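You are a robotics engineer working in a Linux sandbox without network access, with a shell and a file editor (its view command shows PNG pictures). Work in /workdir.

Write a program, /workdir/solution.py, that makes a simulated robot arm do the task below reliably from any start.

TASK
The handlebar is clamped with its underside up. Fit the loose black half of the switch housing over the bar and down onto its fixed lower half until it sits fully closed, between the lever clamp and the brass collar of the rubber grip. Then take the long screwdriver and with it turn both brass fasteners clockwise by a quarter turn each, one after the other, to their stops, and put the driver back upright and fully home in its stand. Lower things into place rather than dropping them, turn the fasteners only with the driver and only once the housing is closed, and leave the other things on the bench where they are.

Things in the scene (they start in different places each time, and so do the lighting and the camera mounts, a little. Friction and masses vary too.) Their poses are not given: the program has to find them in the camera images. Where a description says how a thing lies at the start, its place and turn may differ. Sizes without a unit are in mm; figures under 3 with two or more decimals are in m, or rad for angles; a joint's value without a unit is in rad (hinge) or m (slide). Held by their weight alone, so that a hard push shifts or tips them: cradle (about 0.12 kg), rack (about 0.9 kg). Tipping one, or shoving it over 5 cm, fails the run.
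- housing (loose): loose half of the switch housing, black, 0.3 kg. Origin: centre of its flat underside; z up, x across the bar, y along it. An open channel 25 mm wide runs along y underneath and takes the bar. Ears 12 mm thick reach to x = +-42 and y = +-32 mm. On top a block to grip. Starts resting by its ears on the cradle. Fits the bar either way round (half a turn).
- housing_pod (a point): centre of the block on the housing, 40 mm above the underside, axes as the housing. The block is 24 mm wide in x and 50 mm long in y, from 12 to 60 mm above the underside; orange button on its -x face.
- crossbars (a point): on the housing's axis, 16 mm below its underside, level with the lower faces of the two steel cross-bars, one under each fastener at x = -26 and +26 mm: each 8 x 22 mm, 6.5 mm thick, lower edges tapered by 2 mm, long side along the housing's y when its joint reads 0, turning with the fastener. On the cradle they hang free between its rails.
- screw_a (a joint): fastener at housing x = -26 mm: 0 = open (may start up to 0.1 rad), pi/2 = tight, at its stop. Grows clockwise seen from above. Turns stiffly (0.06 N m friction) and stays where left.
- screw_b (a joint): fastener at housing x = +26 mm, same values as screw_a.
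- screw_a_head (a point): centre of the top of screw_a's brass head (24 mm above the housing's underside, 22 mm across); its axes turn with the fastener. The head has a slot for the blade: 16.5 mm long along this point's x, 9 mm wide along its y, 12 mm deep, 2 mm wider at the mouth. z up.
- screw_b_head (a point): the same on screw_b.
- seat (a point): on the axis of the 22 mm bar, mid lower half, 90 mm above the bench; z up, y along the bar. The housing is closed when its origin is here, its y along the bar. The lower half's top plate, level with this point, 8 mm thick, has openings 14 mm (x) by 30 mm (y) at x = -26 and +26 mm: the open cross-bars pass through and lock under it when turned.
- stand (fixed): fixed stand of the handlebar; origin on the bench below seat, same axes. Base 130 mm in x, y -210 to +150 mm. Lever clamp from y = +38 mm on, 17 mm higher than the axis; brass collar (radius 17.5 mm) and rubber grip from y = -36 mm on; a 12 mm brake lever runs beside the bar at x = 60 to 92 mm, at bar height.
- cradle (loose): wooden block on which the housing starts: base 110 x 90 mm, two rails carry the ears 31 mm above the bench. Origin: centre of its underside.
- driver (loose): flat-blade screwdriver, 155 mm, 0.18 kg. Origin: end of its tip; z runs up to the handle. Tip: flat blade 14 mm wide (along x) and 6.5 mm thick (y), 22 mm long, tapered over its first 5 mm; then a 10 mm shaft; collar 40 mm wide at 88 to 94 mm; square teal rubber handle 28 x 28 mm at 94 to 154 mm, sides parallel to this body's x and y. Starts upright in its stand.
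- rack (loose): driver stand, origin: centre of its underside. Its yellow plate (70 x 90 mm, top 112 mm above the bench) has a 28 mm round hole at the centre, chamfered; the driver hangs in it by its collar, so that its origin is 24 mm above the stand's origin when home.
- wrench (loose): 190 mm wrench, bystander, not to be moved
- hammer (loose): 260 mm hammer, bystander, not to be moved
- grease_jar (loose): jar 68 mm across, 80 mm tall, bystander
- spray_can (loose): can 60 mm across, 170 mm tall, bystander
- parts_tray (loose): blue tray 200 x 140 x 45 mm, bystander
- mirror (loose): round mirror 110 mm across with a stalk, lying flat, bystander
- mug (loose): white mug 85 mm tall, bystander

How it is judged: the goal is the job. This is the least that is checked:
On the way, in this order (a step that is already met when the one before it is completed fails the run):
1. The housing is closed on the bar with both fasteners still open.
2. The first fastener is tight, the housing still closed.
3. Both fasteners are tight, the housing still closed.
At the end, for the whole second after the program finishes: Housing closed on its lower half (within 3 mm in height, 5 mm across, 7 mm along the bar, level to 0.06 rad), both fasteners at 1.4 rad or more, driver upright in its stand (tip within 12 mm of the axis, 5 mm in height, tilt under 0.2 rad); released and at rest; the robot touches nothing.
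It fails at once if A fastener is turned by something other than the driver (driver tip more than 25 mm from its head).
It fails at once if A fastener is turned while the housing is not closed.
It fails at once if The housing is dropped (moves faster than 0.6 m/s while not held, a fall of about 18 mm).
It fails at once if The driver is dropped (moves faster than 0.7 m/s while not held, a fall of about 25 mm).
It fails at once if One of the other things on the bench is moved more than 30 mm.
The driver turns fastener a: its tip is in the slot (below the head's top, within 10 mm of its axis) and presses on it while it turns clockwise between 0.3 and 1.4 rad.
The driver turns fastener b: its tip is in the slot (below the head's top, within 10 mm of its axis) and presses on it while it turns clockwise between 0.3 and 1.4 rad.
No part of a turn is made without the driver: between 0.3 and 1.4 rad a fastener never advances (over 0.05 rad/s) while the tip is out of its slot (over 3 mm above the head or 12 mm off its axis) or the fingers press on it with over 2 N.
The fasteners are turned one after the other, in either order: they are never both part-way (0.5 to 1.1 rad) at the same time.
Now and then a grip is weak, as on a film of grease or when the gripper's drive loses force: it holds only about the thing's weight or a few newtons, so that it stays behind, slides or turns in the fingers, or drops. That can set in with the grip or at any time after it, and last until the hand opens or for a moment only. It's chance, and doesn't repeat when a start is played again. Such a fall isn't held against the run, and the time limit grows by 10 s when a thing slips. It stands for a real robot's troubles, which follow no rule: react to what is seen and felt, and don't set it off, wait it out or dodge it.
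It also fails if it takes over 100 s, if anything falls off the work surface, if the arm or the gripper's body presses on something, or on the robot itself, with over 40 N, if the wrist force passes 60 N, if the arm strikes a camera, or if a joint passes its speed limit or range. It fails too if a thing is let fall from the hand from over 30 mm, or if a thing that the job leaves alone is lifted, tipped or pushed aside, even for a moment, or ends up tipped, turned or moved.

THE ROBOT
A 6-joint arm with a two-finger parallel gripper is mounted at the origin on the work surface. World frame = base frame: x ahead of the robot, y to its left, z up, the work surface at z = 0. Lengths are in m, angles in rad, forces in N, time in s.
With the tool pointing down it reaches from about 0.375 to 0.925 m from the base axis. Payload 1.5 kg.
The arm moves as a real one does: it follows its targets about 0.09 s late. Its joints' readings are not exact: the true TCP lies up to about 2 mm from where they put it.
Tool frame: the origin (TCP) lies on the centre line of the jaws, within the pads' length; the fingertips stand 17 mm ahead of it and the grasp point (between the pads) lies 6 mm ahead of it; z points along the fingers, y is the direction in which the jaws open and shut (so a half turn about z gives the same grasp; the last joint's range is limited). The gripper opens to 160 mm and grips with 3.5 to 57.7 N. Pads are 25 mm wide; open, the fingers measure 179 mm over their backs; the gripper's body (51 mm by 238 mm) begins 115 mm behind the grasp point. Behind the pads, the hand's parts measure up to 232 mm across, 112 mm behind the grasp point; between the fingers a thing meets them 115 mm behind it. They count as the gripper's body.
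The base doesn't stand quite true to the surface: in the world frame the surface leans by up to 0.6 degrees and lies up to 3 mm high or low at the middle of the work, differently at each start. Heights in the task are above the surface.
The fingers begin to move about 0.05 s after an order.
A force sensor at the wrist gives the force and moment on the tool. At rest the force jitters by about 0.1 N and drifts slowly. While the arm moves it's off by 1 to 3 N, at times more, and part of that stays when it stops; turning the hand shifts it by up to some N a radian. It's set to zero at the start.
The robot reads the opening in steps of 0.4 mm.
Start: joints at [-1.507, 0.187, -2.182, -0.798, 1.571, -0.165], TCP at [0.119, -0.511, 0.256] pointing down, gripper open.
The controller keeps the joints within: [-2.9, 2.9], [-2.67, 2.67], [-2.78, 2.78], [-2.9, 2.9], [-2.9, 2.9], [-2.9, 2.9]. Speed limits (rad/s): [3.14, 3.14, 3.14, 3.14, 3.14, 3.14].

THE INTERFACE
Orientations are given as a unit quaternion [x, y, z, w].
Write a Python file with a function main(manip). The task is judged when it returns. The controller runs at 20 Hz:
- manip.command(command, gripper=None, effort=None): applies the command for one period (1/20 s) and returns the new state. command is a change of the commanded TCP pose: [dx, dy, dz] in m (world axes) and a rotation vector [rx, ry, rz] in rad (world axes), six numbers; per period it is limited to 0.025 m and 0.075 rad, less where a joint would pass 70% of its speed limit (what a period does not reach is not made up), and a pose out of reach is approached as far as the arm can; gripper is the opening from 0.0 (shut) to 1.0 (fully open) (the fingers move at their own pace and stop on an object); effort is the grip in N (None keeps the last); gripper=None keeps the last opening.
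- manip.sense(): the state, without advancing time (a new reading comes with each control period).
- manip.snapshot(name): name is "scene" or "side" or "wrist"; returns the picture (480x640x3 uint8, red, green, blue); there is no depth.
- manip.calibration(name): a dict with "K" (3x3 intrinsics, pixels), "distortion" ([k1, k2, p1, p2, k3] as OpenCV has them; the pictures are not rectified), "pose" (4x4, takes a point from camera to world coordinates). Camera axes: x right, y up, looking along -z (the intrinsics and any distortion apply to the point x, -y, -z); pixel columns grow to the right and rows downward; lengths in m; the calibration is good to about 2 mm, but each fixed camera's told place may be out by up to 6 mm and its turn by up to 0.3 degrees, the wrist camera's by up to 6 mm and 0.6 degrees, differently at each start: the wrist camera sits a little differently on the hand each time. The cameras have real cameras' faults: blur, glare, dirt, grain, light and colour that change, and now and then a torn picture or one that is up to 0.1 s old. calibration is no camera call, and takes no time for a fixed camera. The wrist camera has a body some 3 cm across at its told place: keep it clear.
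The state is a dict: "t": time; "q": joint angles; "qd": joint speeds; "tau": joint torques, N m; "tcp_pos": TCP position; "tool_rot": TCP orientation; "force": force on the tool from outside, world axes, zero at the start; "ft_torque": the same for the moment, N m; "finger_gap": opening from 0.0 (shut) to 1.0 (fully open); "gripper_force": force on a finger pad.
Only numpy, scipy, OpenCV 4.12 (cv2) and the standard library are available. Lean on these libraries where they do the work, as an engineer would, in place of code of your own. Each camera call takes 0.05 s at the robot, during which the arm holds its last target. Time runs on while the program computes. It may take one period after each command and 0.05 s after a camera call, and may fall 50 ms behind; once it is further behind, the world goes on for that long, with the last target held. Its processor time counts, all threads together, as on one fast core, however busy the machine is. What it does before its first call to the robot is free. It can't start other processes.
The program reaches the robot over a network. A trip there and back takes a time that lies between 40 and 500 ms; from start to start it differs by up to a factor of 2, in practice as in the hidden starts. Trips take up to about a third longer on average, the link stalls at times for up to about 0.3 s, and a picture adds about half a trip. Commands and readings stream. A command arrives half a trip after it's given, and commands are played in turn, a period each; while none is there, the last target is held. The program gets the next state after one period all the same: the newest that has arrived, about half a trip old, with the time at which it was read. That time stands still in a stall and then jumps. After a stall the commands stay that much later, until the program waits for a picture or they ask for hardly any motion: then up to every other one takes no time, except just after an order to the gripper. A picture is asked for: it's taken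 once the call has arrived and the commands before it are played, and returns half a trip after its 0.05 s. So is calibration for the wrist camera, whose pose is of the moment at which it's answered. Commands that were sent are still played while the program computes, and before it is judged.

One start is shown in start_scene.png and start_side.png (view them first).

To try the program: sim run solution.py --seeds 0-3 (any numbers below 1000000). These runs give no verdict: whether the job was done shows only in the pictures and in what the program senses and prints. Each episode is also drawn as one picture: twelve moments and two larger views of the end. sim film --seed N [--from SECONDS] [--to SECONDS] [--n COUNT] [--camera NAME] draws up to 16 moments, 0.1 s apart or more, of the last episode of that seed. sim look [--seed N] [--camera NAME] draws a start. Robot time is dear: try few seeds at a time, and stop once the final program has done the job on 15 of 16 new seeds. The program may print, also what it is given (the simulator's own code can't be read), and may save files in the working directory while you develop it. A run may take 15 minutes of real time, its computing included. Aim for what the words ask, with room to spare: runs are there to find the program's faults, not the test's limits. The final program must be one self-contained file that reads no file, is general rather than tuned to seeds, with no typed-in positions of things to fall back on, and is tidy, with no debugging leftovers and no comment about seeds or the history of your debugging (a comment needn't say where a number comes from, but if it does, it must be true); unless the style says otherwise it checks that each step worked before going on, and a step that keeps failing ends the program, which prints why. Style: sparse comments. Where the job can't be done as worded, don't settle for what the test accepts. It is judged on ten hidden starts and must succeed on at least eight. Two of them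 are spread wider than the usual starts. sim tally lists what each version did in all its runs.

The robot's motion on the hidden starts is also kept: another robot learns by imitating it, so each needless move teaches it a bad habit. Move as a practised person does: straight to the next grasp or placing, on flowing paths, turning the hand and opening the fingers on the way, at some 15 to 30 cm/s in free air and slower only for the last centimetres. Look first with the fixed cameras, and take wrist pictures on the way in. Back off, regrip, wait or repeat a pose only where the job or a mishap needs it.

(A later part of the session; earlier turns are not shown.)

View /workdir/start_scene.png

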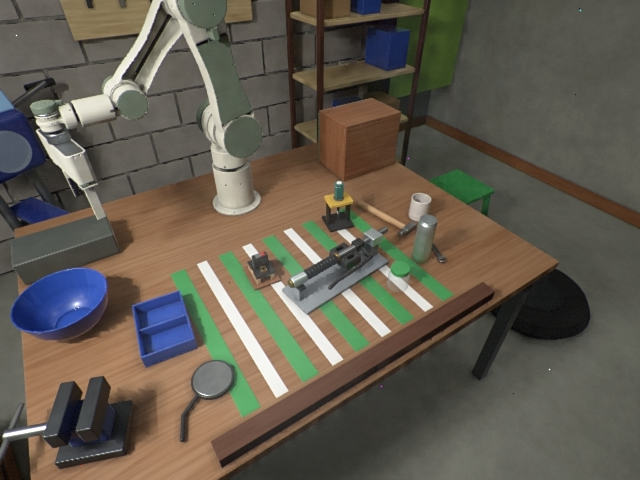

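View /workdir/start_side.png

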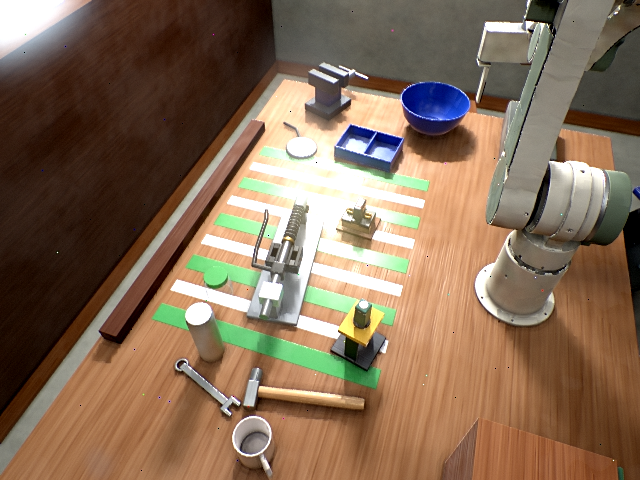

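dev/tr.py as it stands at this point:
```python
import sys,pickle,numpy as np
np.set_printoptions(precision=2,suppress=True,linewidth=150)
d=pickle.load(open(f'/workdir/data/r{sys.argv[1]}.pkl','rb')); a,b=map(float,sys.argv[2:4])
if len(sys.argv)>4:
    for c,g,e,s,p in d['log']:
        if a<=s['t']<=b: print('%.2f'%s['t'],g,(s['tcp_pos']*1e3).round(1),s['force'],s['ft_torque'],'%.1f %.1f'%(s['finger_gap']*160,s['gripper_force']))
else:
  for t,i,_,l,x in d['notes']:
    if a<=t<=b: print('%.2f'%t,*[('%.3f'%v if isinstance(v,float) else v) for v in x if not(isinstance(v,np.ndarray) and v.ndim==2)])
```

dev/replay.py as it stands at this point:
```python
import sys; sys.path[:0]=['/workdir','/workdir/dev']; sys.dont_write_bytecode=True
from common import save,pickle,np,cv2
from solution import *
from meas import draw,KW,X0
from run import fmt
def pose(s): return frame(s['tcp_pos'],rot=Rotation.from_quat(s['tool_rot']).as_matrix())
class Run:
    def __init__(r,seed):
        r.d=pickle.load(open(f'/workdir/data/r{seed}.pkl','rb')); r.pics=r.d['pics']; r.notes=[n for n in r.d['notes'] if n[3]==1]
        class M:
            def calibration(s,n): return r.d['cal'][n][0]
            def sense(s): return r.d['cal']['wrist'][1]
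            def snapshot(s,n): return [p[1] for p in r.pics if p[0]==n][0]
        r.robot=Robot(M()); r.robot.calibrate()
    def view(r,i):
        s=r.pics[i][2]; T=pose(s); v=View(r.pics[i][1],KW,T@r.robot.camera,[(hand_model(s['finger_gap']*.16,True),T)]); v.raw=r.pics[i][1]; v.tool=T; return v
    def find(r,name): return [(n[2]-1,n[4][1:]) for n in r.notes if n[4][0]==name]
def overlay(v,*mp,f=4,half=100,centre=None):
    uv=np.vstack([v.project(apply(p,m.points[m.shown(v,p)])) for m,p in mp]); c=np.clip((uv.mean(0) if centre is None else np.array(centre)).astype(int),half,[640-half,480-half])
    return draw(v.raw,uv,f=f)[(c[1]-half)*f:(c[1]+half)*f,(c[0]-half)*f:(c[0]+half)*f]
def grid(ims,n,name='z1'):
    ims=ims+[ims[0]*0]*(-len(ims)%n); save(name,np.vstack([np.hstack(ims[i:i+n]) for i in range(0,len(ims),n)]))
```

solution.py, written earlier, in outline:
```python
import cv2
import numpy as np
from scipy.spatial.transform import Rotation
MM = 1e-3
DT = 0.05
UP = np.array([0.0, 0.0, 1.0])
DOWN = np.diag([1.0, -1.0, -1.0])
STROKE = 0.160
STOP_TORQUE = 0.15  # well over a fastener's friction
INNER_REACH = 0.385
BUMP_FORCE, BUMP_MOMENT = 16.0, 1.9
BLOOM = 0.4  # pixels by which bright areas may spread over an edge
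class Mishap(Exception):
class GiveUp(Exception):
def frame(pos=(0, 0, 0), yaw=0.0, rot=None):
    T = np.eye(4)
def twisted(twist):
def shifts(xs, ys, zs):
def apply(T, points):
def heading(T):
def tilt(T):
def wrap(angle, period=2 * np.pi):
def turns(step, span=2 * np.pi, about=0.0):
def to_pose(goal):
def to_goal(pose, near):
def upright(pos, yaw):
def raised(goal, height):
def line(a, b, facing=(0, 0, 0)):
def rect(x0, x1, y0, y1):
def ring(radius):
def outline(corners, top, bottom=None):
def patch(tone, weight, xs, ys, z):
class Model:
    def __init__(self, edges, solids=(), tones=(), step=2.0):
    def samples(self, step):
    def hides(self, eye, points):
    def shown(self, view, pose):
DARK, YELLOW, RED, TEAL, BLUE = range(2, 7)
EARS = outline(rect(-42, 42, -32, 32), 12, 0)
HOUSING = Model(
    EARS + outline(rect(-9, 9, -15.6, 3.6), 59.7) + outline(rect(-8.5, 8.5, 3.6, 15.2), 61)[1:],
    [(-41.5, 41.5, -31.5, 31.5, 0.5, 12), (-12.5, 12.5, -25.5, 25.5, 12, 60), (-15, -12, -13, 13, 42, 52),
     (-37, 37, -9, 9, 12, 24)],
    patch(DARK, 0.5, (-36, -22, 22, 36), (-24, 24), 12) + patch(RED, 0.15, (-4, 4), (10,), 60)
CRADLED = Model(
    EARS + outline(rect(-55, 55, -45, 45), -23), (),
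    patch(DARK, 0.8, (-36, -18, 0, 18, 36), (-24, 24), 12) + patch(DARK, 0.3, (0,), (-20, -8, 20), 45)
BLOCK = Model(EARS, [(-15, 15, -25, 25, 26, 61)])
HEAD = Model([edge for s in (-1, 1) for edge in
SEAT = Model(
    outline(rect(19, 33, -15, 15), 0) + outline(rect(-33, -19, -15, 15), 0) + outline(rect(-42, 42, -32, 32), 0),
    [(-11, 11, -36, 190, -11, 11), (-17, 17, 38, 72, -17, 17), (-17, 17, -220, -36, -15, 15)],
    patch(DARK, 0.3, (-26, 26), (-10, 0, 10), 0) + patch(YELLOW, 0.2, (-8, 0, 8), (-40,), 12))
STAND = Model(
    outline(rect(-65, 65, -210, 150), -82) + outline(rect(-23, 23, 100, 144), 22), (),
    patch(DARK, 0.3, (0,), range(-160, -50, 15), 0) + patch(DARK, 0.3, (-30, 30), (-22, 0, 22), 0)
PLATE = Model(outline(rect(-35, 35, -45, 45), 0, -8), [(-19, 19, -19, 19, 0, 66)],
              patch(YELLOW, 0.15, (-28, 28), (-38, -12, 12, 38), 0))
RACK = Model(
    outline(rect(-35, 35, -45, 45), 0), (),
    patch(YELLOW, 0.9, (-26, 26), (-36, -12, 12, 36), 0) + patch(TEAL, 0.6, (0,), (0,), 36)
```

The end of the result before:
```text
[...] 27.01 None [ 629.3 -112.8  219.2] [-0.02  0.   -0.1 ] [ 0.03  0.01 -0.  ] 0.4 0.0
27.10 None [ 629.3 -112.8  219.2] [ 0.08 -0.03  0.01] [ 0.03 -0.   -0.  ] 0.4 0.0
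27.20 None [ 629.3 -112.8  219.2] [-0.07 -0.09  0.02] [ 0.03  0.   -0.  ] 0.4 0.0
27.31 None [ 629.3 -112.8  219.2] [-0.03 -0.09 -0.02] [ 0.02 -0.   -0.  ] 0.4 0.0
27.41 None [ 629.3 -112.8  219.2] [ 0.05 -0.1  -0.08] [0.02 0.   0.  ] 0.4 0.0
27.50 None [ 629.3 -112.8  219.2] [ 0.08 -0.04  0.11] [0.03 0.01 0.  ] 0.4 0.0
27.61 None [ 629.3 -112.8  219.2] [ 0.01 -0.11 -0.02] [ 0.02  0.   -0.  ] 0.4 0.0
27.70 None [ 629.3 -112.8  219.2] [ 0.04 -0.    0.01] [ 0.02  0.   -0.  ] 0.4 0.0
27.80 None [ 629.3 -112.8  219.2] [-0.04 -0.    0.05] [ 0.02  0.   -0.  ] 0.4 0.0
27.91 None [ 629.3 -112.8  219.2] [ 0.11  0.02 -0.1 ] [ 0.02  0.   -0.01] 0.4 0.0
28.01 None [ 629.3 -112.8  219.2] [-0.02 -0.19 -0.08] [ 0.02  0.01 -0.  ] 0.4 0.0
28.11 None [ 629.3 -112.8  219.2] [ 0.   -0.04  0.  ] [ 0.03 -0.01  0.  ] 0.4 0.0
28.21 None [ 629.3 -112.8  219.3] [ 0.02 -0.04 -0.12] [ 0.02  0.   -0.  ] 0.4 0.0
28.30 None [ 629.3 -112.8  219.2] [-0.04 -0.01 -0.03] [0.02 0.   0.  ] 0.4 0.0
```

```bash
cd /workdir/dev; python3 tr.py 21 15.5 24.3 raw | awk 'NR%2'; cat slips.py; python3 slips.py 20
```

```text
15.52 None [ 420.8 -270.9  221.8] [-0.23 -0.17  0.18] [ 0.01  0.03 -0.  ] 57.9 0.0
15.62 None [ 433.5 -271.   214.5] [0.72 0.16 0.1 ] [ 0.01 -0.02  0.  ] 57.9 0.0
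15.72 None [ 442.9 -271.1  207.3] [0.59 0.36 0.96] [-0.    0.07 -0.01] 57.9 0.0
15.81 None [ 449.7 -271.5  199.8] [ 0.88 -0.04  0.92] [-0.   -0.04 -0.01] 57.9 0.0
15.91 None [ 452.9 -271.8  189. ] [0.55 0.28 0.39] [ 0.01 -0.05 -0.01] 57.9 0.0
16.02 None [ 453.  -271.8  175.9] [ 0.03  0.13 -0.38] [ 0.01  0.01 -0.01] 57.9 0.0
16.11 None [ 452.8 -271.6  164.8] [ 0.1   0.03 -0.09] [ 0.03  0.   -0.  ] 57.9 0.0
16.22 None [ 452.5 -271.4  152.7] [ 0.15  0.56 -0.66] [ 0.02  0.01 -0.  ] 57.9 0.0
16.31 None [ 452.1 -271.1  145.6] [ 0.38  0.07 -1.34] [ 0.01  0.01 -0.01] 57.9 0.0
16.41 None [ 452.2 -271.2  143.3] [-0.01  0.07 -0.52] [ 0.01  0.01 -0.  ] 57.9 0.0
16.51 None [ 453.  -271.5  144.1] [ 0.19 -0.04  0.27] [ 0.01 -0.02  0.01] 57.9 0.0
16.61 0.0 [ 452.9 -271.2  144.2] [-0.05  0.04 -0.  ] [ 0.02 -0.    0.  ] 57.9 0.0
16.71 None [ 452.9 -271.   144.3] [-0.16 -0.03 -0.07] [0.01 0.   0.  ] 57.9 0.0
16.82 None [ 452.8 -270.9  144.3] [-0.18  0.17  0.15] [0.02 0.01 0.  ] 43.8 0.0
16.92 None [ 452.8 -270.8  144.2] [ 0.07 -0.32 -0.43] [-0.03 -0.01  0.  ] 27.8 45.0
17.02 None [ 452.8 -270.9  144.2] [-0.08  0.1   0.13] [-0.04 -0.02  0.  ] 27.8 45.0
17.12 None [ 452.8 -270.8  144.2] [ 0.09 -0.07 -0.06] [-0.05 -0.03  0.01] 27.8 45.0
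17.22 None [ 452.3 -270.5  144.3] [ 0.09 -0.18 -2.11] [-0.02 -0.03 -0.  ] 27.8 45.0
17.31 None [ 450.5 -269.   146.2] [-0.14  0.33 -4.02] [ 0.02  0.04 -0.  ] 27.8 45.0
17.41 None [ 450.3 -268.9  157. ] [-0.36 -0.21 -3.59] [-0.01 -0.01 -0.  ] 27.8 45.0
17.52 None [ 451.  -269.3  177.1] [ 0.17 -0.14 -2.48] [ 0. -0.  0.] 27.8 45.0
17.61 None [ 451.5 -269.7  196.5] [-0.06 -0.28 -2.07] [ 0.   -0.01 -0.01] 27.8 45.0
17.71 None [ 451.5 -269.7  216.9] [-0.02 -0.5  -2.2 ] [ 0.01  0.01 -0.01] 27.8 45.0
17.81 None [ 451.3 -269.5  236.8] [-0.66  0.2  -1.81] [0.01 0.01 0.01] 27.8 45.0
17.92 None [ 451.3 -269.2  258.2] [-0.6  -0.97 -2.19] [-0.01  0.03  0.01] 27.8 45.0
18.02 None [ 453.3 -266.9  276.6] [-0.02 -1.51 -1.11] [-0.11  0.08 -0.  ] 27.8 45.0
18.11 None [ 458.5 -258.7  288.5] [-0.93 -1.96 -0.64] [-0.16  0.09 -0.01] 27.8 45.0
18.22 None [ 468.8 -239.3  294.1] [-0.72 -0.37 -1.47] [-0.07  0.05  0.  ] 27.8 45.0
18.32 None [ 480.2 -216.3  294.7] [-0.73  0.1  -3.03] [0.01 0.04 0.  ] 27.8 45.0
18.41 None [ 491.7 -195.1  296.1] [-0.66  0.65 -1.97] [ 0.02 -0.    0.  ] 27.8 45.0
18.51 None [ 504.2 -172.3  297.4] [-0.28  0.45 -0.9 ] [ 0.02 -0.    0.  ] 27.8 45.0
18.60 None [ 515.7 -151.6  298.6] [-0.41  0.6  -1.9 ] [ 0.03 -0.01  0.01] 27.8 45.0
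18.71 None [ 528.3 -128.6  300. ] [ 0.35  1.37 -1.7 ] [ 0.13 -0.06  0.01] 27.8 45.0
18.81 None [ 536.7 -113.4  300.8] [ 0.99  1.22 -2.27] [ 0.2  -0.07  0.01] 27.8 45.0
18.92 None [ 541.  -107.3  301.3] [ 0.35  0.83 -2.05] [ 0.11 -0.06  0.  ] 27.8 45.0
19.00 None [ 541.6 -107.4  301.2] [ 0.2  -0.14 -1.98] [ 0.02 -0.01  0.  ] 27.8 45.0
19.30 None [ 542.3 -107.8  301.4] [-0.11 -0.14 -2.03] [-0.  0.  0.] 27.8 45.0
19.41 None [ 542.5 -107.7  301.4] [-0.23  0.04 -2.09] [0.02 0.02 0.  ] 27.8 45.0
19.50 None [ 543.7 -108.1  301.2] [-1.24  0.63 -1.9 ] [ 0.05  0.13 -0.  ] 27.8 45.0
19.60 None [ 551.6 -109.   299.5] [-2.23  0.34 -1.54] [0.02 0.19 0.01] 27.8 45.0
19.71 None [ 569.7 -110.2  295. ] [-0.23 -0.1  -1.1 ] [-0.    0.05  0.  ] 27.8 45.0
19.79 None [ 586.  -111.2  290.1] [ 0.3  -0.53 -1.83] [0.03 0.01 0.01] 27.8 45.0
19.90 None [ 607.2 -112.6  284.4] [ 1.25  0.09 -1.77] [ 0.01 -0.06 -0.  ] 27.8 45.0
20.00 None [ 621.1 -113.4  278.3] [ 0.1  -0.22 -1.49] [-0.05  0.05 -0.  ] 27.8 45.0
20.10 None [ 629.2 -113.7  270.3] [ 1.68  0.15 -1.75] [-0.02 -0.15  0.  ] 27.8 45.0
20.20 None [ 630.1 -113.5  259.2] [ 0.33 -0.37 -1.77] [ 0.01 -0.03 -0.  ] 27.8 45.0
20.30 None [ 628.8 -113.   248.2] [ 0.19 -0.04 -2.45] [0.01 0.02 0.  ] 27.8 45.0
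20.40 None [ 628.7 -112.9  241.1] [-0.14  0.12 -2.71] [ 0.01  0.   -0.  ] 27.8 45.0
20.50 None [ 629.3 -112.9  237.9] [ 0.   -0.13 -2.64] [0.01 0.   0.  ] 27.8 45.0
20.61 None [ 629.6 -112.9  237.4] [ 0.1  -0.02 -2.26] [0.02 0.01 0.  ] 27.8 45.0
20.69 None [ 630.2 -112.9  237.9] [ 0.05 -0.14 -1.78] [0.01 0.   0.  ] 27.8 45.0
20.81 None [ 630.4 -112.9  236.7] [ 0.17  0.15 -1.68] [0.01 0.   0.  ] 27.8 45.0
20.88 None [ 630.3 -112.8  235.1] [-0.08 -0.16 -1.93] [ 0.01  0.01 -0.  ] 27.8 45.0
21.01 None [ 629.7 -112.7  231.3] [ 0.26  0.26 -2.12] [ 0.01 -0.    0.01] 27.8 45.0
21.11 None [ 629.7 -112.7  229.6] [ 0.07 -0.   -1.85] [0.01 0.01 0.  ] 27.8 45.0
21.20 None [ 630.  -112.8  228. ] [ 0.19 -0.02 -1.73] [ 0.01 -0.    0.  ] 27.8 45.0
21.30 None [ 629.9 -112.7  225.5] [ 0.13  0.11 -2.  ] [0.02 0.01 0.  ] 27.8 45.0
21.40 None [ 630.  -112.8  223.2] [-0.29  0.03 -1.91] [0.01 0.01 0.  ] 27.8 45.0
21.51 None [ 630.  -112.7  221. ] [-0.19 -0.14 -2.15] [0.01 0.   0.  ] 27.8 45.0
21.60 None [ 630.6 -112.8  220.2] [-0.1  -0.12 -0.52] [ 0.02  0.02 -0.  ] 27.8 45.0
21.71 None [ 631.3 -113.   220. ] [-1.45  0.48  4.35] [0.16 0.46 0.  ] 27.8 45.0
21.80 None [ 631.6 -113.1  219.9] [-2.1   0.68  7.32] [ 0.25  0.7  -0.  ] 27.8 45.0
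21.91 None [ 631.7 -113.1  219.9] [-1.78  0.82  7.34] [0.2  0.61 0.01] 27.8 45.0
22.01 None [ 631.8 -113.2  219.9] [-1.49  0.79  6.64] [0.16 0.52 0.01] 27.8 45.0
22.09 None [ 631.7 -113.2  219.9] [-1.73  0.09  7.36] [0.16 0.57 0.02] 27.8 45.0
22.20 None [ 631.8 -112.9  219.9] [-2.41  0.83  7.75] [0.32 0.64 0.05] 27.8 45.0
22.30 None [ 631.7 -113.   219.9] [-1.22  0.99  7.08] [0.21 0.53 0.07] 27.8 45.0
22.41 None [ 631.5 -113.2  219.9] [-1.32  0.53  6.62] [0.07 0.43 0.07] 27.8 45.0
22.49 None [ 631.4 -113.2  219.9] [-0.78 -0.62  6.04] [-0.03  0.38  0.07] 27.8 45.0
22.60 None [ 631.2 -113.3  219.9] [-0.74 -0.21  5.78] [-0.14  0.35  0.07] 27.8 45.0
22.70 None [ 631.1 -113.4  219.9] [-0.49 -0.56  5.21] [-0.21  0.37  0.07] 27.8 45.0
22.80 None [ 630.9 -113.5  220. ] [-1.29 -1.1   5.66] [-0.27  0.41  0.08] 27.8 45.0
22.90 None [ 630.8 -113.5  220. ] [-1.48 -0.91  5.83] [-0.31  0.49  0.07] 27.8 45.0
23.01 None [ 630.6 -113.6  220. ] [-1.81 -1.25  6.05] [-0.32  0.6   0.07] 27.8 45.0
23.10 None [ 630.5 -113.6  220. ] [-2.06 -1.04  6.77] [-0.31  0.69  0.07] 27.8 45.0
23.21 None [ 630.3 -113.7  219.9] [-2.16 -0.74  6.24] [-0.3   0.78  0.05] 27.8 45.0
23.31 None [ 630.2 -113.7  220. ] [-2.47 -0.85  6.55] [-0.3   0.81  0.05] 27.8 45.0
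23.39 None [ 630.2 -113.7  220. ] [-2.24 -0.8   6.13] [-0.3   0.78  0.06] 27.8 45.0
23.50 None [ 630.1 -113.6  220. ] [-2.17 -0.97  6.14] [-0.29  0.76  0.06] 27.8 45.0
23.61 None [ 630.1 -113.4  220. ] [-1.27 -1.51  3.58] [-0.18  0.39  0.11] 27.8 45.0
23.70 None [ 629.6 -112.4  218.9] [-0.55  0.35  0.49] [0.08 0.05 0.07] 27.8 13.2
23.80 None [ 629.5 -112.5  218.9] [ 0.3  -0.11  0.2 ] [-0.02 -0.02  0.13] 27.8 12.9
23.90 None [ 629.5 -112.5  218.9] [ 0.29 -0.45  0.36] [ 0.02 -0.05  0.18] 27.8 12.8
24.01 None [ 629.5 -112.5  218.9] [ 0.38 -0.2   0.61] [-0.02 -0.08  0.19] 28.2 12.8
24.09 None [ 629.5 -112.5  218.9] [ 0.07 -0.41  0.35] [-0.02 -0.05  0.08] 27.8 12.8
24.21 None [ 629.4 -112.5  218.9] [-0.3  -0.1   1.28] [0.05 0.12 0.03] 27.8 12.8
import pickle,glob,numpy as np,sys
for f in sorted(glob.glob('/workdir/data/r[0-9]*.pkl'),key=lambda s:int(s[15:-4])):
    if len(sys.argv)>1 and int(f[15:-4])<int(sys.argv[1]): continue
    d=pickle.load(open(f,'rb')); out=[];cur=None
    for c,g,e,s,p in d['log']:
        if g==0: cur=[]; out.append(cur)
        elif g is not None: cur=None
        if cur is not None and (cur or s['gripper_force']>1): cur.append((s['gripper_force'],s['finger_gap']*160))
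    print(f[14:],*['F %.1f-%.1f gap %.1f-%.1f |'%(np.min(np.array(o)[2:,0]),np.max(np.array(o)[2:,0]),np.min(np.array(o)[2:,1]),np.max(np.array(o)[2:,1])) for o in out if len(o)>3])
r20.pkl F 14.0-35.0 gap 49.9-49.9 | F 45.0-45.0 gap 27.8-27.8 |
r21.pkl F 35.0-35.0 gap 49.9-49.9 | F 12.8-45.0 gap 27.8-28.2 |
r22.pkl F 35.0-35.0 gap 49.9-49.9 |
r23.pkl F 35.0-35.0 gap 49.9-49.9 | F 3.2-45.0 gap 27.8-27.8 | F 45.0-45.1 gap 27.8-27.8 |
r2000.pkl F 34.9-34.9 gap 49.9-49.9 | F 45.0-45.0 gap 27.8-27.8 | F 40.4-45.9 gap 27.1-27.4 |
```

```bash
cd /workdir/dev; python3 tr.py 20 4.5 12.2 raw | awk 'NR%2'; python3 slips.py 0
```

```text
4.52 None [ 364.3 -264.4  115.5] [0.64 0.37 0.03] [ 0.06 -0.02 -0.01] 80.0 0.0
4.62 None [ 368.1 -261.1  102.8] [ 0.83  0.62 -0.46] [ 0.05 -0.03 -0.  ] 80.0 0.0
4.72 None [ 369.7 -260.4   89.9] [ 0.44 -0.33 -0.32] [ 0.03 -0.02 -0.01] 80.0 0.0
4.82 None [ 369.6 -260.4   80.3] [ 0.19 -0.39 -0.88] [ 0.01  0.   -0.01] 80.0 0.0
4.92 None [ 369.3 -260.1   73.8] [-0.35 -0.16 -1.01] [ 0.03  0.01 -0.  ] 80.0 0.0
5.03 None [ 369.8 -260.7   73.5] [-0.32 -0.34 -0.38] [ 0.03  0.01 -0.01] 80.0 0.0
5.12 None [ 370.  -260.9   74.1] [-0.18 -0.35 -0.39] [ 0.03  0.01 -0.01] 80.0 0.0
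5.22 0.0 [ 370.  -260.9   74.6] [-0.31 -0.47 -0.05] [ 0.03  0.   -0.01] 80.0 0.0
5.33 None [ 369.9 -260.9   74.7] [-0.23 -0.45 -0.2 ] [ 0.03  0.   -0.01] 80.0 0.0
5.41 None [ 369.7 -260.9   74.7] [-0.29 -0.5  -0.19] [ 0.03  0.02 -0.01] 70.5 0.0
5.53 None [ 369.6 -261.3   74.8] [-0.41 -0.54  0.64] [-0.08  0.04 -0.08] 49.9 34.9
5.62 None [ 369.6 -261.3   74.8] [-0.06 -0.7  -0.43] [-0.15 -0.09 -0.  ] 49.9 34.9
5.72 None [ 369.6 -261.3   74.8] [ 0.   -0.18  0.53] [-0.07 -0.09 -0.09] 49.9 26.5
5.82 None [ 369.5 -261.3   75. ] [ 0.48 -0.93 -1.97] [-0.24 -0.22  0.01] 49.9 14.1
5.92 None [ 368.5 -260.5   77.3] [ 0.97 -2.23 -5.22] [-0.24 -0.2  -0.  ] 49.9 35.0
6.02 None [ 366.7 -258.5   84.7] [-1.31 -0.16 -7.12] [ 0.08  0.05 -0.01] 49.9 35.0
6.11 None [ 366.4 -258.3  100. ] [-0.34  0.41 -5.74] [ 0.01  0.   -0.01] 49.9 35.0
6.21 None [ 366.7 -258.5  120.5] [-0.12 -0.66 -3.88] [-0.01 -0.   -0.01] 49.9 35.0
6.32 None [ 366.9 -258.6  143. ] [-0.38  0.04 -4.11] [ 0.   -0.02 -0.01] 49.9 35.0
6.42 None [ 366.6 -258.3  162.9] [-0.34 -0.37 -4.17] [ 0.01 -0.01 -0.01] 49.9 35.0
6.53 None [ 366.3 -258.   184.3] [ 0.12 -0.31 -4.83] [ 0.01 -0.02 -0.01] 49.9 35.0
6.62 None [ 366.3 -257.9  203.9] [-0.74 -0.13 -4.21] [-0.02  0.05  0.  ] 49.9 35.0
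6.72 None [ 370.  -256.   221.3] [-2.04 -1.11 -3.27] [-0.12  0.15 -0.  ] 49.9 35.0
6.81 None [ 378.2 -250.1  231. ] [-1.56 -1.61 -2.96] [-0.16  0.17 -0.  ] 49.9 35.0
6.92 None [ 397.  -234.1  235.5] [-1.79 -1.19 -3.59] [-0.05  0.1  -0.  ] 49.9 35.0
7.03 None [ 416.3 -217.3  235.5] [-0.41 -0.51 -3.37] [ 0.01  0.   -0.01] 49.9 35.0
7.12 None [ 434.5 -202.   235.6] [-0.06 -0.89 -4.71] [ 0.04 -0.01 -0.01] 49.9 35.0
7.22 None [ 454.6 -185.7  236.2] [ 0.75  0.14 -4.09] [ 0.02 -0.02 -0.01] 49.9 35.0
7.31 None [ 472.9 -170.8  236.9] [-0.1   0.34 -4.93] [ 0.02 -0.02 -0.01] 49.9 35.0
7.42 None [ 496.2 -151.9  237.7] [ 0.2  -0.22 -4.31] [ 0.02 -0.02 -0.  ] 49.9 35.0
7.51 None [ 512.9 -138.4  238.3] [-0.19 -0.48 -4.02] [ 0.02 -0.02 -0.01] 49.9 35.0
7.62 None [ 536.3 -119.5  239.1] [ 0.51 -0.45 -4.96] [ 0.02 -0.02 -0.  ] 49.9 35.0
7.72 None [ 556.2 -103.4  239.7] [ 0.02  0.17 -4.57] [ 0.05 -0.05 -0.01] 49.9 35.0
7.83 None [574.2 -88.7 240.4] [ 0.95  1.38 -4.14] [ 0.14 -0.17 -0.01] 49.9 35.0
7.92 None [585.5 -79.5 240.7] [ 0.89  1.33 -4.27] [ 0.18 -0.23 -0.01] 49.9 35.0
8.03 None [590.8 -75.2 240.7] [ 0.33  0.72 -4.82] [ 0.13 -0.08 -0.  ] 49.9 35.0
8.12 None [592.6 -75.5 242. ] [-0.3  -0.17 -4.37] [ 0.02 -0.03 -0.01] 49.9 35.0
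8.22 None [593.7 -75.8 243. ] [-0.01  0.27 -4.48] [ 0.06 -0.03  0.  ] 49.9 35.0
8.32 None [594.5 -76.1 243.8] [-0.41 -0.08 -4.25] [ 0.   -0.01 -0.  ] 49.9 35.0
8.42 None [595.  -76.2 244. ] [-0.35 -0.26 -4.55] [ 0.02 -0.01 -0.  ] 49.9 35.0
8.74 None [595.9 -75.8 244.3] [-0.39 -0.1  -4.56] [ 0.03  0.   -0.01] 49.9 35.0
8.83 None [596.  -75.7 244.3] [-0.69 -0.02 -4.47] [ 0.04  0.04 -0.01] 49.9 35.0
8.93 None [598.1 -75.8 243.5] [-1.12  0.11 -3.83] [ 0.02  0.06 -0.01] 49.9 35.0
9.04 None [604.8 -76.2 238.9] [-1.5   0.31 -3.28] [ 0.05  0.19 -0.  ] 49.9 35.0
9.14 None [617.3 -77.  228.3] [-0.76 -0.45 -3.99] [ 0.01  0.07 -0.  ] 49.9 35.0
9.23 None [630.6 -77.6 215.2] [-0.19  0.12 -5.14] [ 0.03  0.01 -0.  ] 49.9 35.0
9.34 None [646.7 -78.4 200.1] [-0.27 -0.03 -4.6 ] [ 0.03 -0.05 -0.  ] 49.9 35.0
9.43 None [657.8 -79.  189.6] [ 0.77 -0.03 -4.43] [ 0.02 -0.14 -0.  ] 49.9 35.0
9.54 None [666.8 -79.5 177.3] [ 1.42 -0.89 -4.82] [ 0.02 -0.18 -0.01] 49.9 35.0
9.64 None [668.5 -79.5 170.3] [-0.39 -0.03 -5.3 ] [0.05 0.02 0.  ] 49.9 35.0
9.72 None [669.4 -79.8 166.8] [-0.13 -0.44 -3.95] [ 0.01 -0.02 -0.  ] 49.9 35.0
9.84 None [668.8 -79.6 161.1] [-0.52 -0.08 -4.8 ] [0.04 0.02 0.  ] 49.9 35.0
9.94 None [668.4 -79.5 158.5] [-0.44 -0.06 -5.12] [ 0.03  0.03 -0.01] 49.9 35.0
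10.03 None [669.1 -79.6 159. ] [-0.06 -0.04 -4.27] [ 0.04 -0.   -0.01] 49.9 35.0
10.13 None [669.4 -79.7 159. ] [-0.3 -0.2 -4.2] [ 0.03  0.01 -0.01] 49.9 35.0
10.22 None [669.5 -79.8 157.8] [-0.09 -0.03 -4.38] [ 0.03 -0.   -0.  ] 49.9 35.0
10.33 None [669.2 -79.7 154.9] [ 0.09 -0.33 -4.31] [ 0.04 -0.01 -0.  ] 49.9 35.0
10.44 None [668.5 -79.5 152.4] [-0.49 -0.19 -4.66] [ 0.03  0.04 -0.01] 49.9 35.0
10.54 None [669.  -79.6 151.3] [ 0.02 -0.24 -4.18] [ 0.04 -0.03 -0.  ] 49.9 35.0
10.62 None [669.  -79.9 149.5] [-0.26 -0.05 -4.36] [ 0.03 -0.    0.  ] 49.9 35.0
10.74 None [668.6 -80.2 146.4] [-0.21 -0.35 -4.46] [0.03 0.01 0.  ] 49.9 35.0
10.82 None [668.6 -80.5 144.9] [-0.29 -0.24 -4.5 ] [0.03 0.   0.  ] 49.9 35.0
10.93 None [668.8 -80.7 143.1] [-0.31  0.   -4.26] [ 0.03  0.   -0.  ] 49.9 35.0
11.03 None [668.8 -80.8 140.7] [-0.1  -0.35 -4.48] [ 0.03  0.   -0.01] 49.9 35.0
11.13 None [668.7 -80.8 138.4] [-0.44 -0.06 -4.66] [ 0.03 -0.01 -0.  ] 49.9 35.0
11.24 None [668.7 -80.8 136.3] [-0.3  -0.16 -4.23] [ 0.03 -0.01 -0.01] 49.9 35.0
11.34 None [669.9 -81.  136. ] [-1.82  0.24  1.87] [0.22 0.57 0.  ] 49.9 35.0
11.43 0.43750000000000006 [670.3 -81.1 136. ] [-8.7   1.29 12.03] [ 0.65  2.31 -0.06] 49.9 35.0
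11.54 None [670.3 -81.1 136. ] [-8.04  1.17 10.89] [ 0.62  2.2  -0.08] 49.9 35.0
11.64 None [669.7 -81.1 135.4] [-1.08 -0.33 -0.56] [ 0.01  0.08 -0.  ] 61.0 0.0
11.74 None [669.6 -80.9 135.4] [-0.23 -0.03 -0.04] [ 0.04  0.03 -0.01] 69.0 0.0
12.03 None [669.  -80.8 134.9] [-0.33 -0.21 -0.28] [ 0.03  0.02 -0.  ] 70.1 0.0
12.15 None [668.8 -80.8 134.7] [-0.21 -0.19 -0.46] [0.03 0.01 0.  ] 67.5 0.0
r0.pkl F 34.9-34.9 gap 49.9-49.9 | F 44.9-45.0 gap 27.8-27.8 |
r1.pkl F 35.0-35.0 gap 49.9-49.9 | F 45.0-45.0 gap 27.8-27.8 |
r2.pkl F 34.9-34.9 gap 49.9-49.9 | F 44.9-45.0 gap 27.8-27.8 |
r3.pkl F 34.9-34.9 gap 49.9-49.9 | F 44.9-44.9 gap 27.8-27.8 |
r4.pkl F 35.0-35.0 gap 49.9-49.9 | F 45.0-45.1 gap 27.8-27.8 |
r5.pkl F 34.9-34.9 gap 49.9-49.9 | F 44.9-44.9 gap 27.8-27.8 |
r6.pkl F 35.0-35.0 gap 49.9-49.9 | F 44.9-45.0 gap 27.8-27.8 |
r7.pkl F 34.9-35.0 gap 49.9-49.9 | F 44.9-45.0 gap 27.8-27.8 |
r8.pkl F 35.0-35.0 gap 49.9-49.9 | F 45.0-45.1 gap 27.8-27.8 |
r10.pkl F 35.0-35.0 gap 49.9-49.9 | F 44.9-45.0 gap 27.8-27.8 |
r11.pkl F 35.0-35.0 gap 49.9-49.9 | F 44.8-44.9 gap 27.8-27.8 |
r12.pkl F 35.0-35.0 gap 49.9-49.9 | F 45.0-45.0 gap 27.8-27.8 |
r13.pkl F 35.0-35.0 gap 49.9-49.9 | F 45.0-45.1 gap 27.8-27.8 |
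r14.pkl F 35.0-35.0 gap 49.9-49.9 | F 45.0-45.1 gap 27.8-27.8 |
r15.pkl F 34.9-34.9 gap 49.9-49.9 | F 44.8-44.9 gap 27.8-27.8 |
r16.pkl F 35.0-35.0 gap 49.9-49.9 | F 45.0-45.1 gap 27.8-27.8 |
r17.pkl F 34.9-35.0 gap 49.9-49.9 | F 44.9-45.0 gap 27.8-27.8 |
r18.pkl F 35.0-35.0 gap 49.9-49.9 | F 35.0-35.0 gap 49.9-49.9 | F 44.9-45.0 gap 27.8-27.8 |
r19.pkl F 35.0-35.0 gap 49.9-49.9 | F 9.8-44.9 gap 27.8-27.8 | F 44.9-44.9 gap 27.8-27.8 |
r20.pkl F 14.0-35.0 gap 49.9-49.9 | F 45.0-45.0 gap 27.8-27.8 |
r21.pkl F 35.0-35.0 gap 49.9-49.9 | F 12.8-45.0 gap 27.8-28.2 |
r22.pkl F 35.0-35.0 gap 49.9-49.9 |
r23.pkl F 35.0-35.0 gap 49.9-49.9 | F 3.2-45.0 gap 27.8-27.8 | F 45.0-45.1 gap 27.8-27.8 |
r2000.pkl F 34.9-34.9 gap 49.9-49.9 | F 45.0-45.0 gap 27.8-27.8 | F 40.4-45.9 gap 27.1-27.4 |
```

```bash
cd /workdir; sim film --seed 21 --from 23.5 --to 25.6 --n 16 --camera wrist; python3 dev/tr.py 23 23.7 24.8 raw
```

```text
picture: /workdir/pics/part_2_21.png
23.71 None [717.2  84.6 223.5] [-1.17  0.1   2.37] [-0.04  0.24  0.02] 27.8 3.5
23.76 None [717.7  84.6 223.5] [-0.62 -0.12  3.01] [-0.08  0.18  0.02] 27.8 3.5
23.81 0.23637471867966994 [718.   84.6 223.4] [-0.6  -0.14  4.09] [-0.1   0.17  0.01] 27.8 3.5
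23.85 None [718.1  84.6 223.4] [-0.59  0.05  5.22] [-0.11  0.15  0.01] 27.8 3.5
23.90 None [718.2  84.5 223.3] [-0.53  0.07  6.03] [-0.12  0.12  0.02] 27.8 3.5
23.95 None [717.8  84.7 223.1] [0.22 0.07 1.35] [ 0.01 -0.05  0.02] 28.6 0.0
24.01 None [716.   85.  221.3] [-0.94  0.54 -1.04] [0.04 0.05 0.01] 34.7 0.0
24.06 None [715.6  84.9 220.8] [-0.6   0.3  -0.97] [0.03 0.04 0.01] 36.6 0.0
24.11 0.0 [716.2  84.7 221.7] [-0.22 -0.21  0.4 ] [-0.   -0.01  0.01] 37.3 0.0
24.16 None [716.3  84.9 222. ] [0.16 0.22 0.66] [ 0.02 -0.03  0.02] 37.7 0.0
24.21 None [715.8  85.  221.4] [-0.21  0.69 -0.5 ] [0.04 0.02 0.02] 37.7 0.0
24.24 None [715.8  84.9 221.3] [-0.14  0.56 -0.56] [0.04 0.01 0.02] 37.3 0.0
24.31 None [716.1  84.8 221.8] [-0.17  0.24  0.29] [ 0.01 -0.01  0.01] 29.7 0.0
24.36 None [716.1  84.9 221.9] [-0.13  0.32 -0.01] [-0.   -0.09  0.02] 27.8 45.0
24.41 None [716.1  84.8 221.9] [ 0.12  0.37 -1.04] [ 0.01 -0.09  0.01] 27.8 45.0
24.46 None [716.   84.8 221.9] [ 0.02  0.39 -1.06] [ 0.04 -0.09  0.01] 27.8 45.0
24.51 None [716.   84.8 221.9] [ 0.04  0.25 -1.17] [ 0.03 -0.09  0.02] 27.8 45.0
24.56 None [716.   84.8 221.9] [-0.04  0.39 -1.48] [ 0.03 -0.05  0.01] 27.8 45.0
24.61 None [716.   84.8 221.9] [-0.39  0.36 -1.74] [ 0.04 -0.02  0.02] 27.8 45.0
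24.66 None [716.   84.8 221.9] [-0.24  0.31 -1.7 ] [0.03 0.   0.02] 27.8 45.0
24.71 None [716.   84.7 221.9] [-0.31  0.29 -1.41] [-0.01  0.03  0.02] 27.8 45.0
24.76 None [716.   84.6 221.9] [-0.38  0.02 -1.36] [-0.07  0.06  0.02] 27.8 45.0
24.80 None [716.   84.5 221.9] [-0.51 -0.14 -1.3 ] [-0.12  0.08  0.02] 27.8 45.0
```

View /workdir/pics/part_2_21.png

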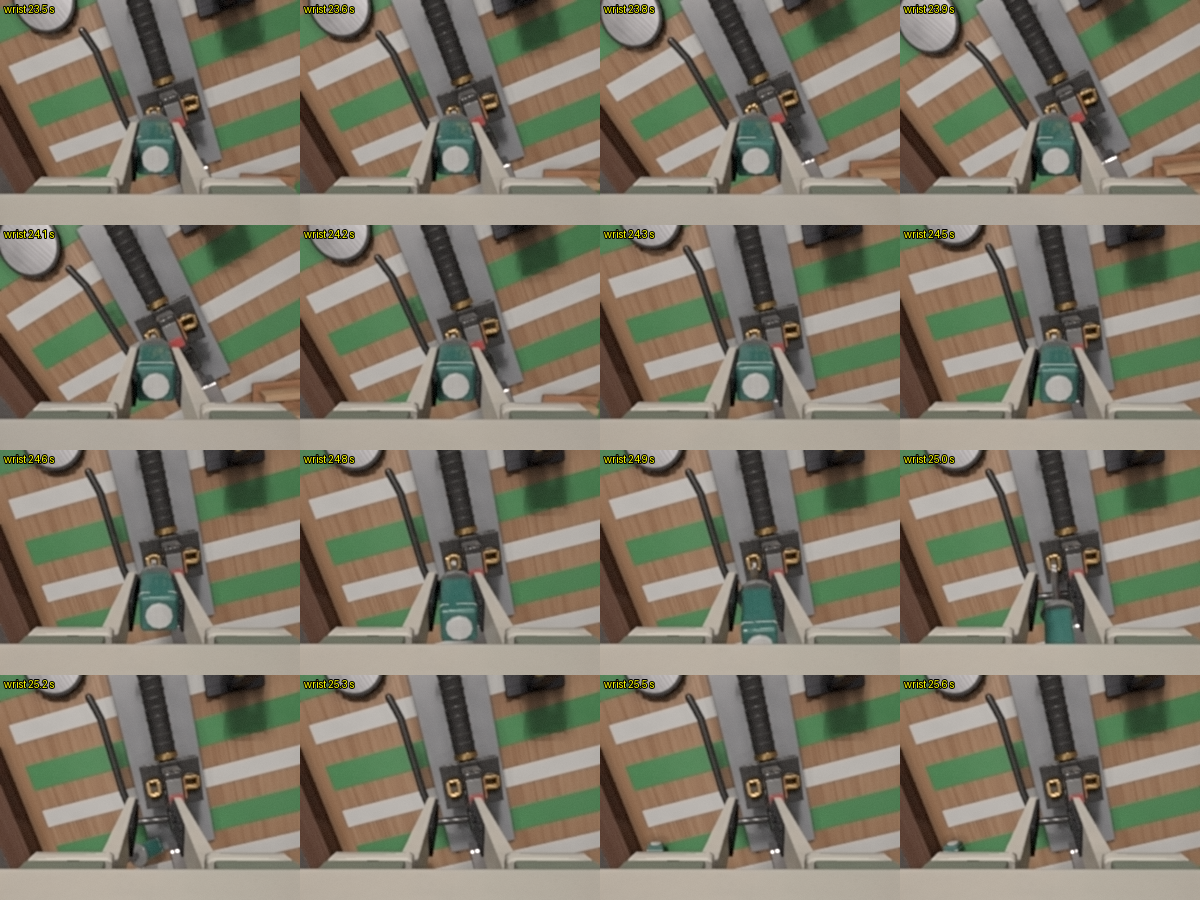

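```bash
cd /workdir/dev; grep -n -A3 "spot" all.log | head -24; cat > t16.py <<'E'
from replay import *
import solution as S
np.set_printoptions(precision=3,suppress=True,linewidth=150)
for seed in (18,19,20,21,22):
    r=Run(seed); 
    if seed==18: print(r.robot.camera, r.robot.K)
    for i,a in r.find('spot'):
        if r.pics[i][0]!='wrist': continue
        v=r.view(i); near=np.r_[v.tool[:2,3],0.04]
        print(seed,i,v.tool[:3,3],'RED',*spot([v],RED,near,0.35,0.014),'TEAL',*spot([v],TEAL,near,0.35,0.028))
for s in range(0,24,2):
    d=pickle.load(open(f'/workdir/data/start_{s}.pkl','rb'))
    views=[]
    for n in ('scene','side'):
        cal,pic=d[n][0],d[n][1]
        views.append(View(cv2.undistort(pic, cal["K"], cal["distortion"]), cal["K"], cal["pose"] * [1, -1, -1, 1]))
    print(s,'TEAL',*spot(views,TEAL,np.array([0.6,0,0.15]),(0.32,0.5),0.028),'RED',*spot(views,RED,np.array([0.6,0,0.09]),(0.32,0.5),0.014))
E
python3 t16.py
```

```text
577:      7.7 spot [ 0.49 -0.14  0.06] 0.898
578-      9.9 the housing [ 501.9 -151.3   32.1] [-0.04  -0.015 -0.002] 0.895
579-     14.9 in hand [ 0.9 -0.1 43.9] [-0.001 -0.016  3.141] 0.979
580-     15.0 the lower half [672.   64.8  91.1] [-0.172  0.     0.   ] 0.896
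--
618:     19.3 spot [0.48 0.17 0.06] 0.377
619-     20.7 rack [494.9 168.2 110.5] [-0.036 -0.     0.   ] 0.919
620-     20.7 the driver [492.1 166.5  22.6] [-0.591 -0.002  0.003] 0.711
621-     26.1 in hand [  2.3   0.4 117.9] [ 0.    -0.012 -3.141] 0.812
--
726:     26.2 spot [ 0.85 -0.02  0.06] 0.929
727-     27.9 the driver [696.1 -84.4 103.8] [-0.191  0.005  0.012] 0.346
728-     28.1 the driver [695.8 -84.4 103.9] [-0.292  0.046 -0.129] 0.394
729-     28.3 the driver [644.5 -75.7 103.9] [-0.176  0.145  0.035] 0.382
--
731:     29.1 spot [0.69 0.06 0.06] 0.375
732-     30.0 the driver [644.5 -75.7 103.9] [-0.123  0.142  0.032] 0.348
733-     30.4 the driver [644.6 -75.7 103.9] [-0.158  0.16   0.031] 0.339
734-     30.6 the driver [644.6 -75.7 103.9] [-0.116  0.143  0.032] 0.333
--
736:     31.4 spot [0.69 0.05 0.06] 0.375
737-     32.2 the driver [696.1 -84.3 103.9] [-0.181  0.008  0.015] 0.354
738-     32.4 the driver [644.5 -75.6 103.9] [-0.172  0.145  0.036] 0.366
739-     32.6 the driver [644.6 -75.6 103.9] [-0.175  0.144  0.036] 0.366
[[ 0.004 -0.977 -0.214  0.071]
 [ 1.     0.004 -0.002 -0.005]
 [ 0.002 -0.214  0.977 -0.176]
 [ 0.     0.     0.     1.   ]] [[494.19   0.   316.42]
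 [  0.   494.19 217.2 ]
 [  0.     0.     1.  ]]
18 4 [ 0.504 -0.155  0.245] RED [ 0.489 -0.14   0.04 ] 0.9164076 TEAL [ 0.615 -0.044  0.04 ] 0.34502903
19 7 [0.495 0.164 0.306] RED [ 0.441 -0.046  0.04 ] 0.19920754 TEAL [0.471 0.17  0.04 ] 0.3891394
20 8 [ 0.667 -0.079  0.309] RED [ 0.661 -0.049  0.04 ] 0.9763843 TEAL [ 0.853 -0.022  0.04 ] 0.9392425
20 12 [ 0.624 -0.08   0.311] RED [ 0.666 -0.068  0.04 ] 0.9726673 TEAL [0.687 0.061 0.04 ] 0.3776788
20 16 [ 0.625 -0.08   0.311] RED [ 0.664 -0.068  0.04 ] 0.9754816 TEAL [0.688 0.061 0.04 ] 0.37816298
20 20 [ 0.625 -0.08   0.31 ] RED [ 0.664 -0.068  0.04 ] 0.97453433 TEAL [0.688 0.061 0.04 ] 0.37757334
21 8 [ 0.629 -0.113  0.308] RED [ 0.59  -0.119  0.04 ] 0.9668582 TEAL [ 0.848 -0.023  0.04 ] 0.52480525
21 12 [ 0.558 -0.112  0.308] RED [ 0.597 -0.1    0.04 ] 0.9763549 TEAL [ 0.633 -0.349  0.04 ] 0.37689462
21 16 [ 0.558 -0.112  0.309] RED [ 0.597 -0.1    0.04 ] 0.9755378 TEAL [ 0.633 -0.349  0.04 ] 0.3732958
21 18 [ 0.613 -0.117  0.309] RED [ 0.577 -0.096  0.04 ] 0.9735303 TEAL [ 0.631 -0.351  0.04 ] 0.45730928
22 6 [0.638 0.1   0.246] RED [0.626 0.223 0.04 ] 0.34481356 TEAL [0.668 0.028 0.04 ] 0.44336584
22 10 [0.729 0.224 0.246] RED [0.891 0.368 0.04 ] 0.44964004 TEAL [0.759 0.194 0.04 ] 0.45511046
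22 14 [0.84  0.389 0.246] RED [0.927 0.323 0.04 ] 0.554383 TEAL [0.78  0.197 0.04 ] 0.43581584
22 18 [0.879 0.335 0.244] RED [0.912 0.287 0.04 ] 0.56460685 TEAL [0.78  0.125 0.04 ] 0.41957372
0 TEAL [ 0.468 -0.228  0.15 ] 1.3021299 RED [0.513 0.375 0.09 ] 1.442879
2 TEAL [ 0.537 -0.174  0.15 ] 0.8410848 RED [0.441 0.33  0.09 ] 1.4733713
4 TEAL [0.405 0.264 0.15 ] 0.61054546 RED [ 0.477 -0.459  0.09 ] 1.4857233
6 TEAL [0.522 0.264 0.15 ] 0.87762016 RED [ 0.555 -0.228  0.09 ] 1.8710623
8 TEAL [0.57  0.228 0.15 ] 1.3144175 RED [ 0.48  -0.213  0.09 ] 1.1291381
10 TEAL [0.468 0.222 0.15 ] 0.9127193 RED [ 0.384 -0.243  0.09 ] 1.8230497
12 TEAL [ 0.498 -0.006  0.15 ] 0.95708007 RED [0.369 0.279 0.09 ] 1.3448589
14 TEAL [ 0.576 -0.288  0.15 ] 1.0104656 RED [ 0.519 -0.144  0.09 ] 1.8246828
16 TEAL [ 0.564 -0.063  0.15 ] 0.706519 RED [ 0.36  -0.285  0.09 ] 1.4064559
18 TEAL [ 0.483 -0.282  0.15 ] 1.0254577 RED [ 0.507 -0.144  0.09 ] 1.8861682
20 TEAL [0.474 0.165 0.15 ] 1.0053926 RED [ 0.369 -0.255  0.09 ] 1.2267487
22 TEAL [ 0.48  -0.156  0.15 ] 1.0751035 RED [0.567 0.204 0.09 ] 1.9390986
```

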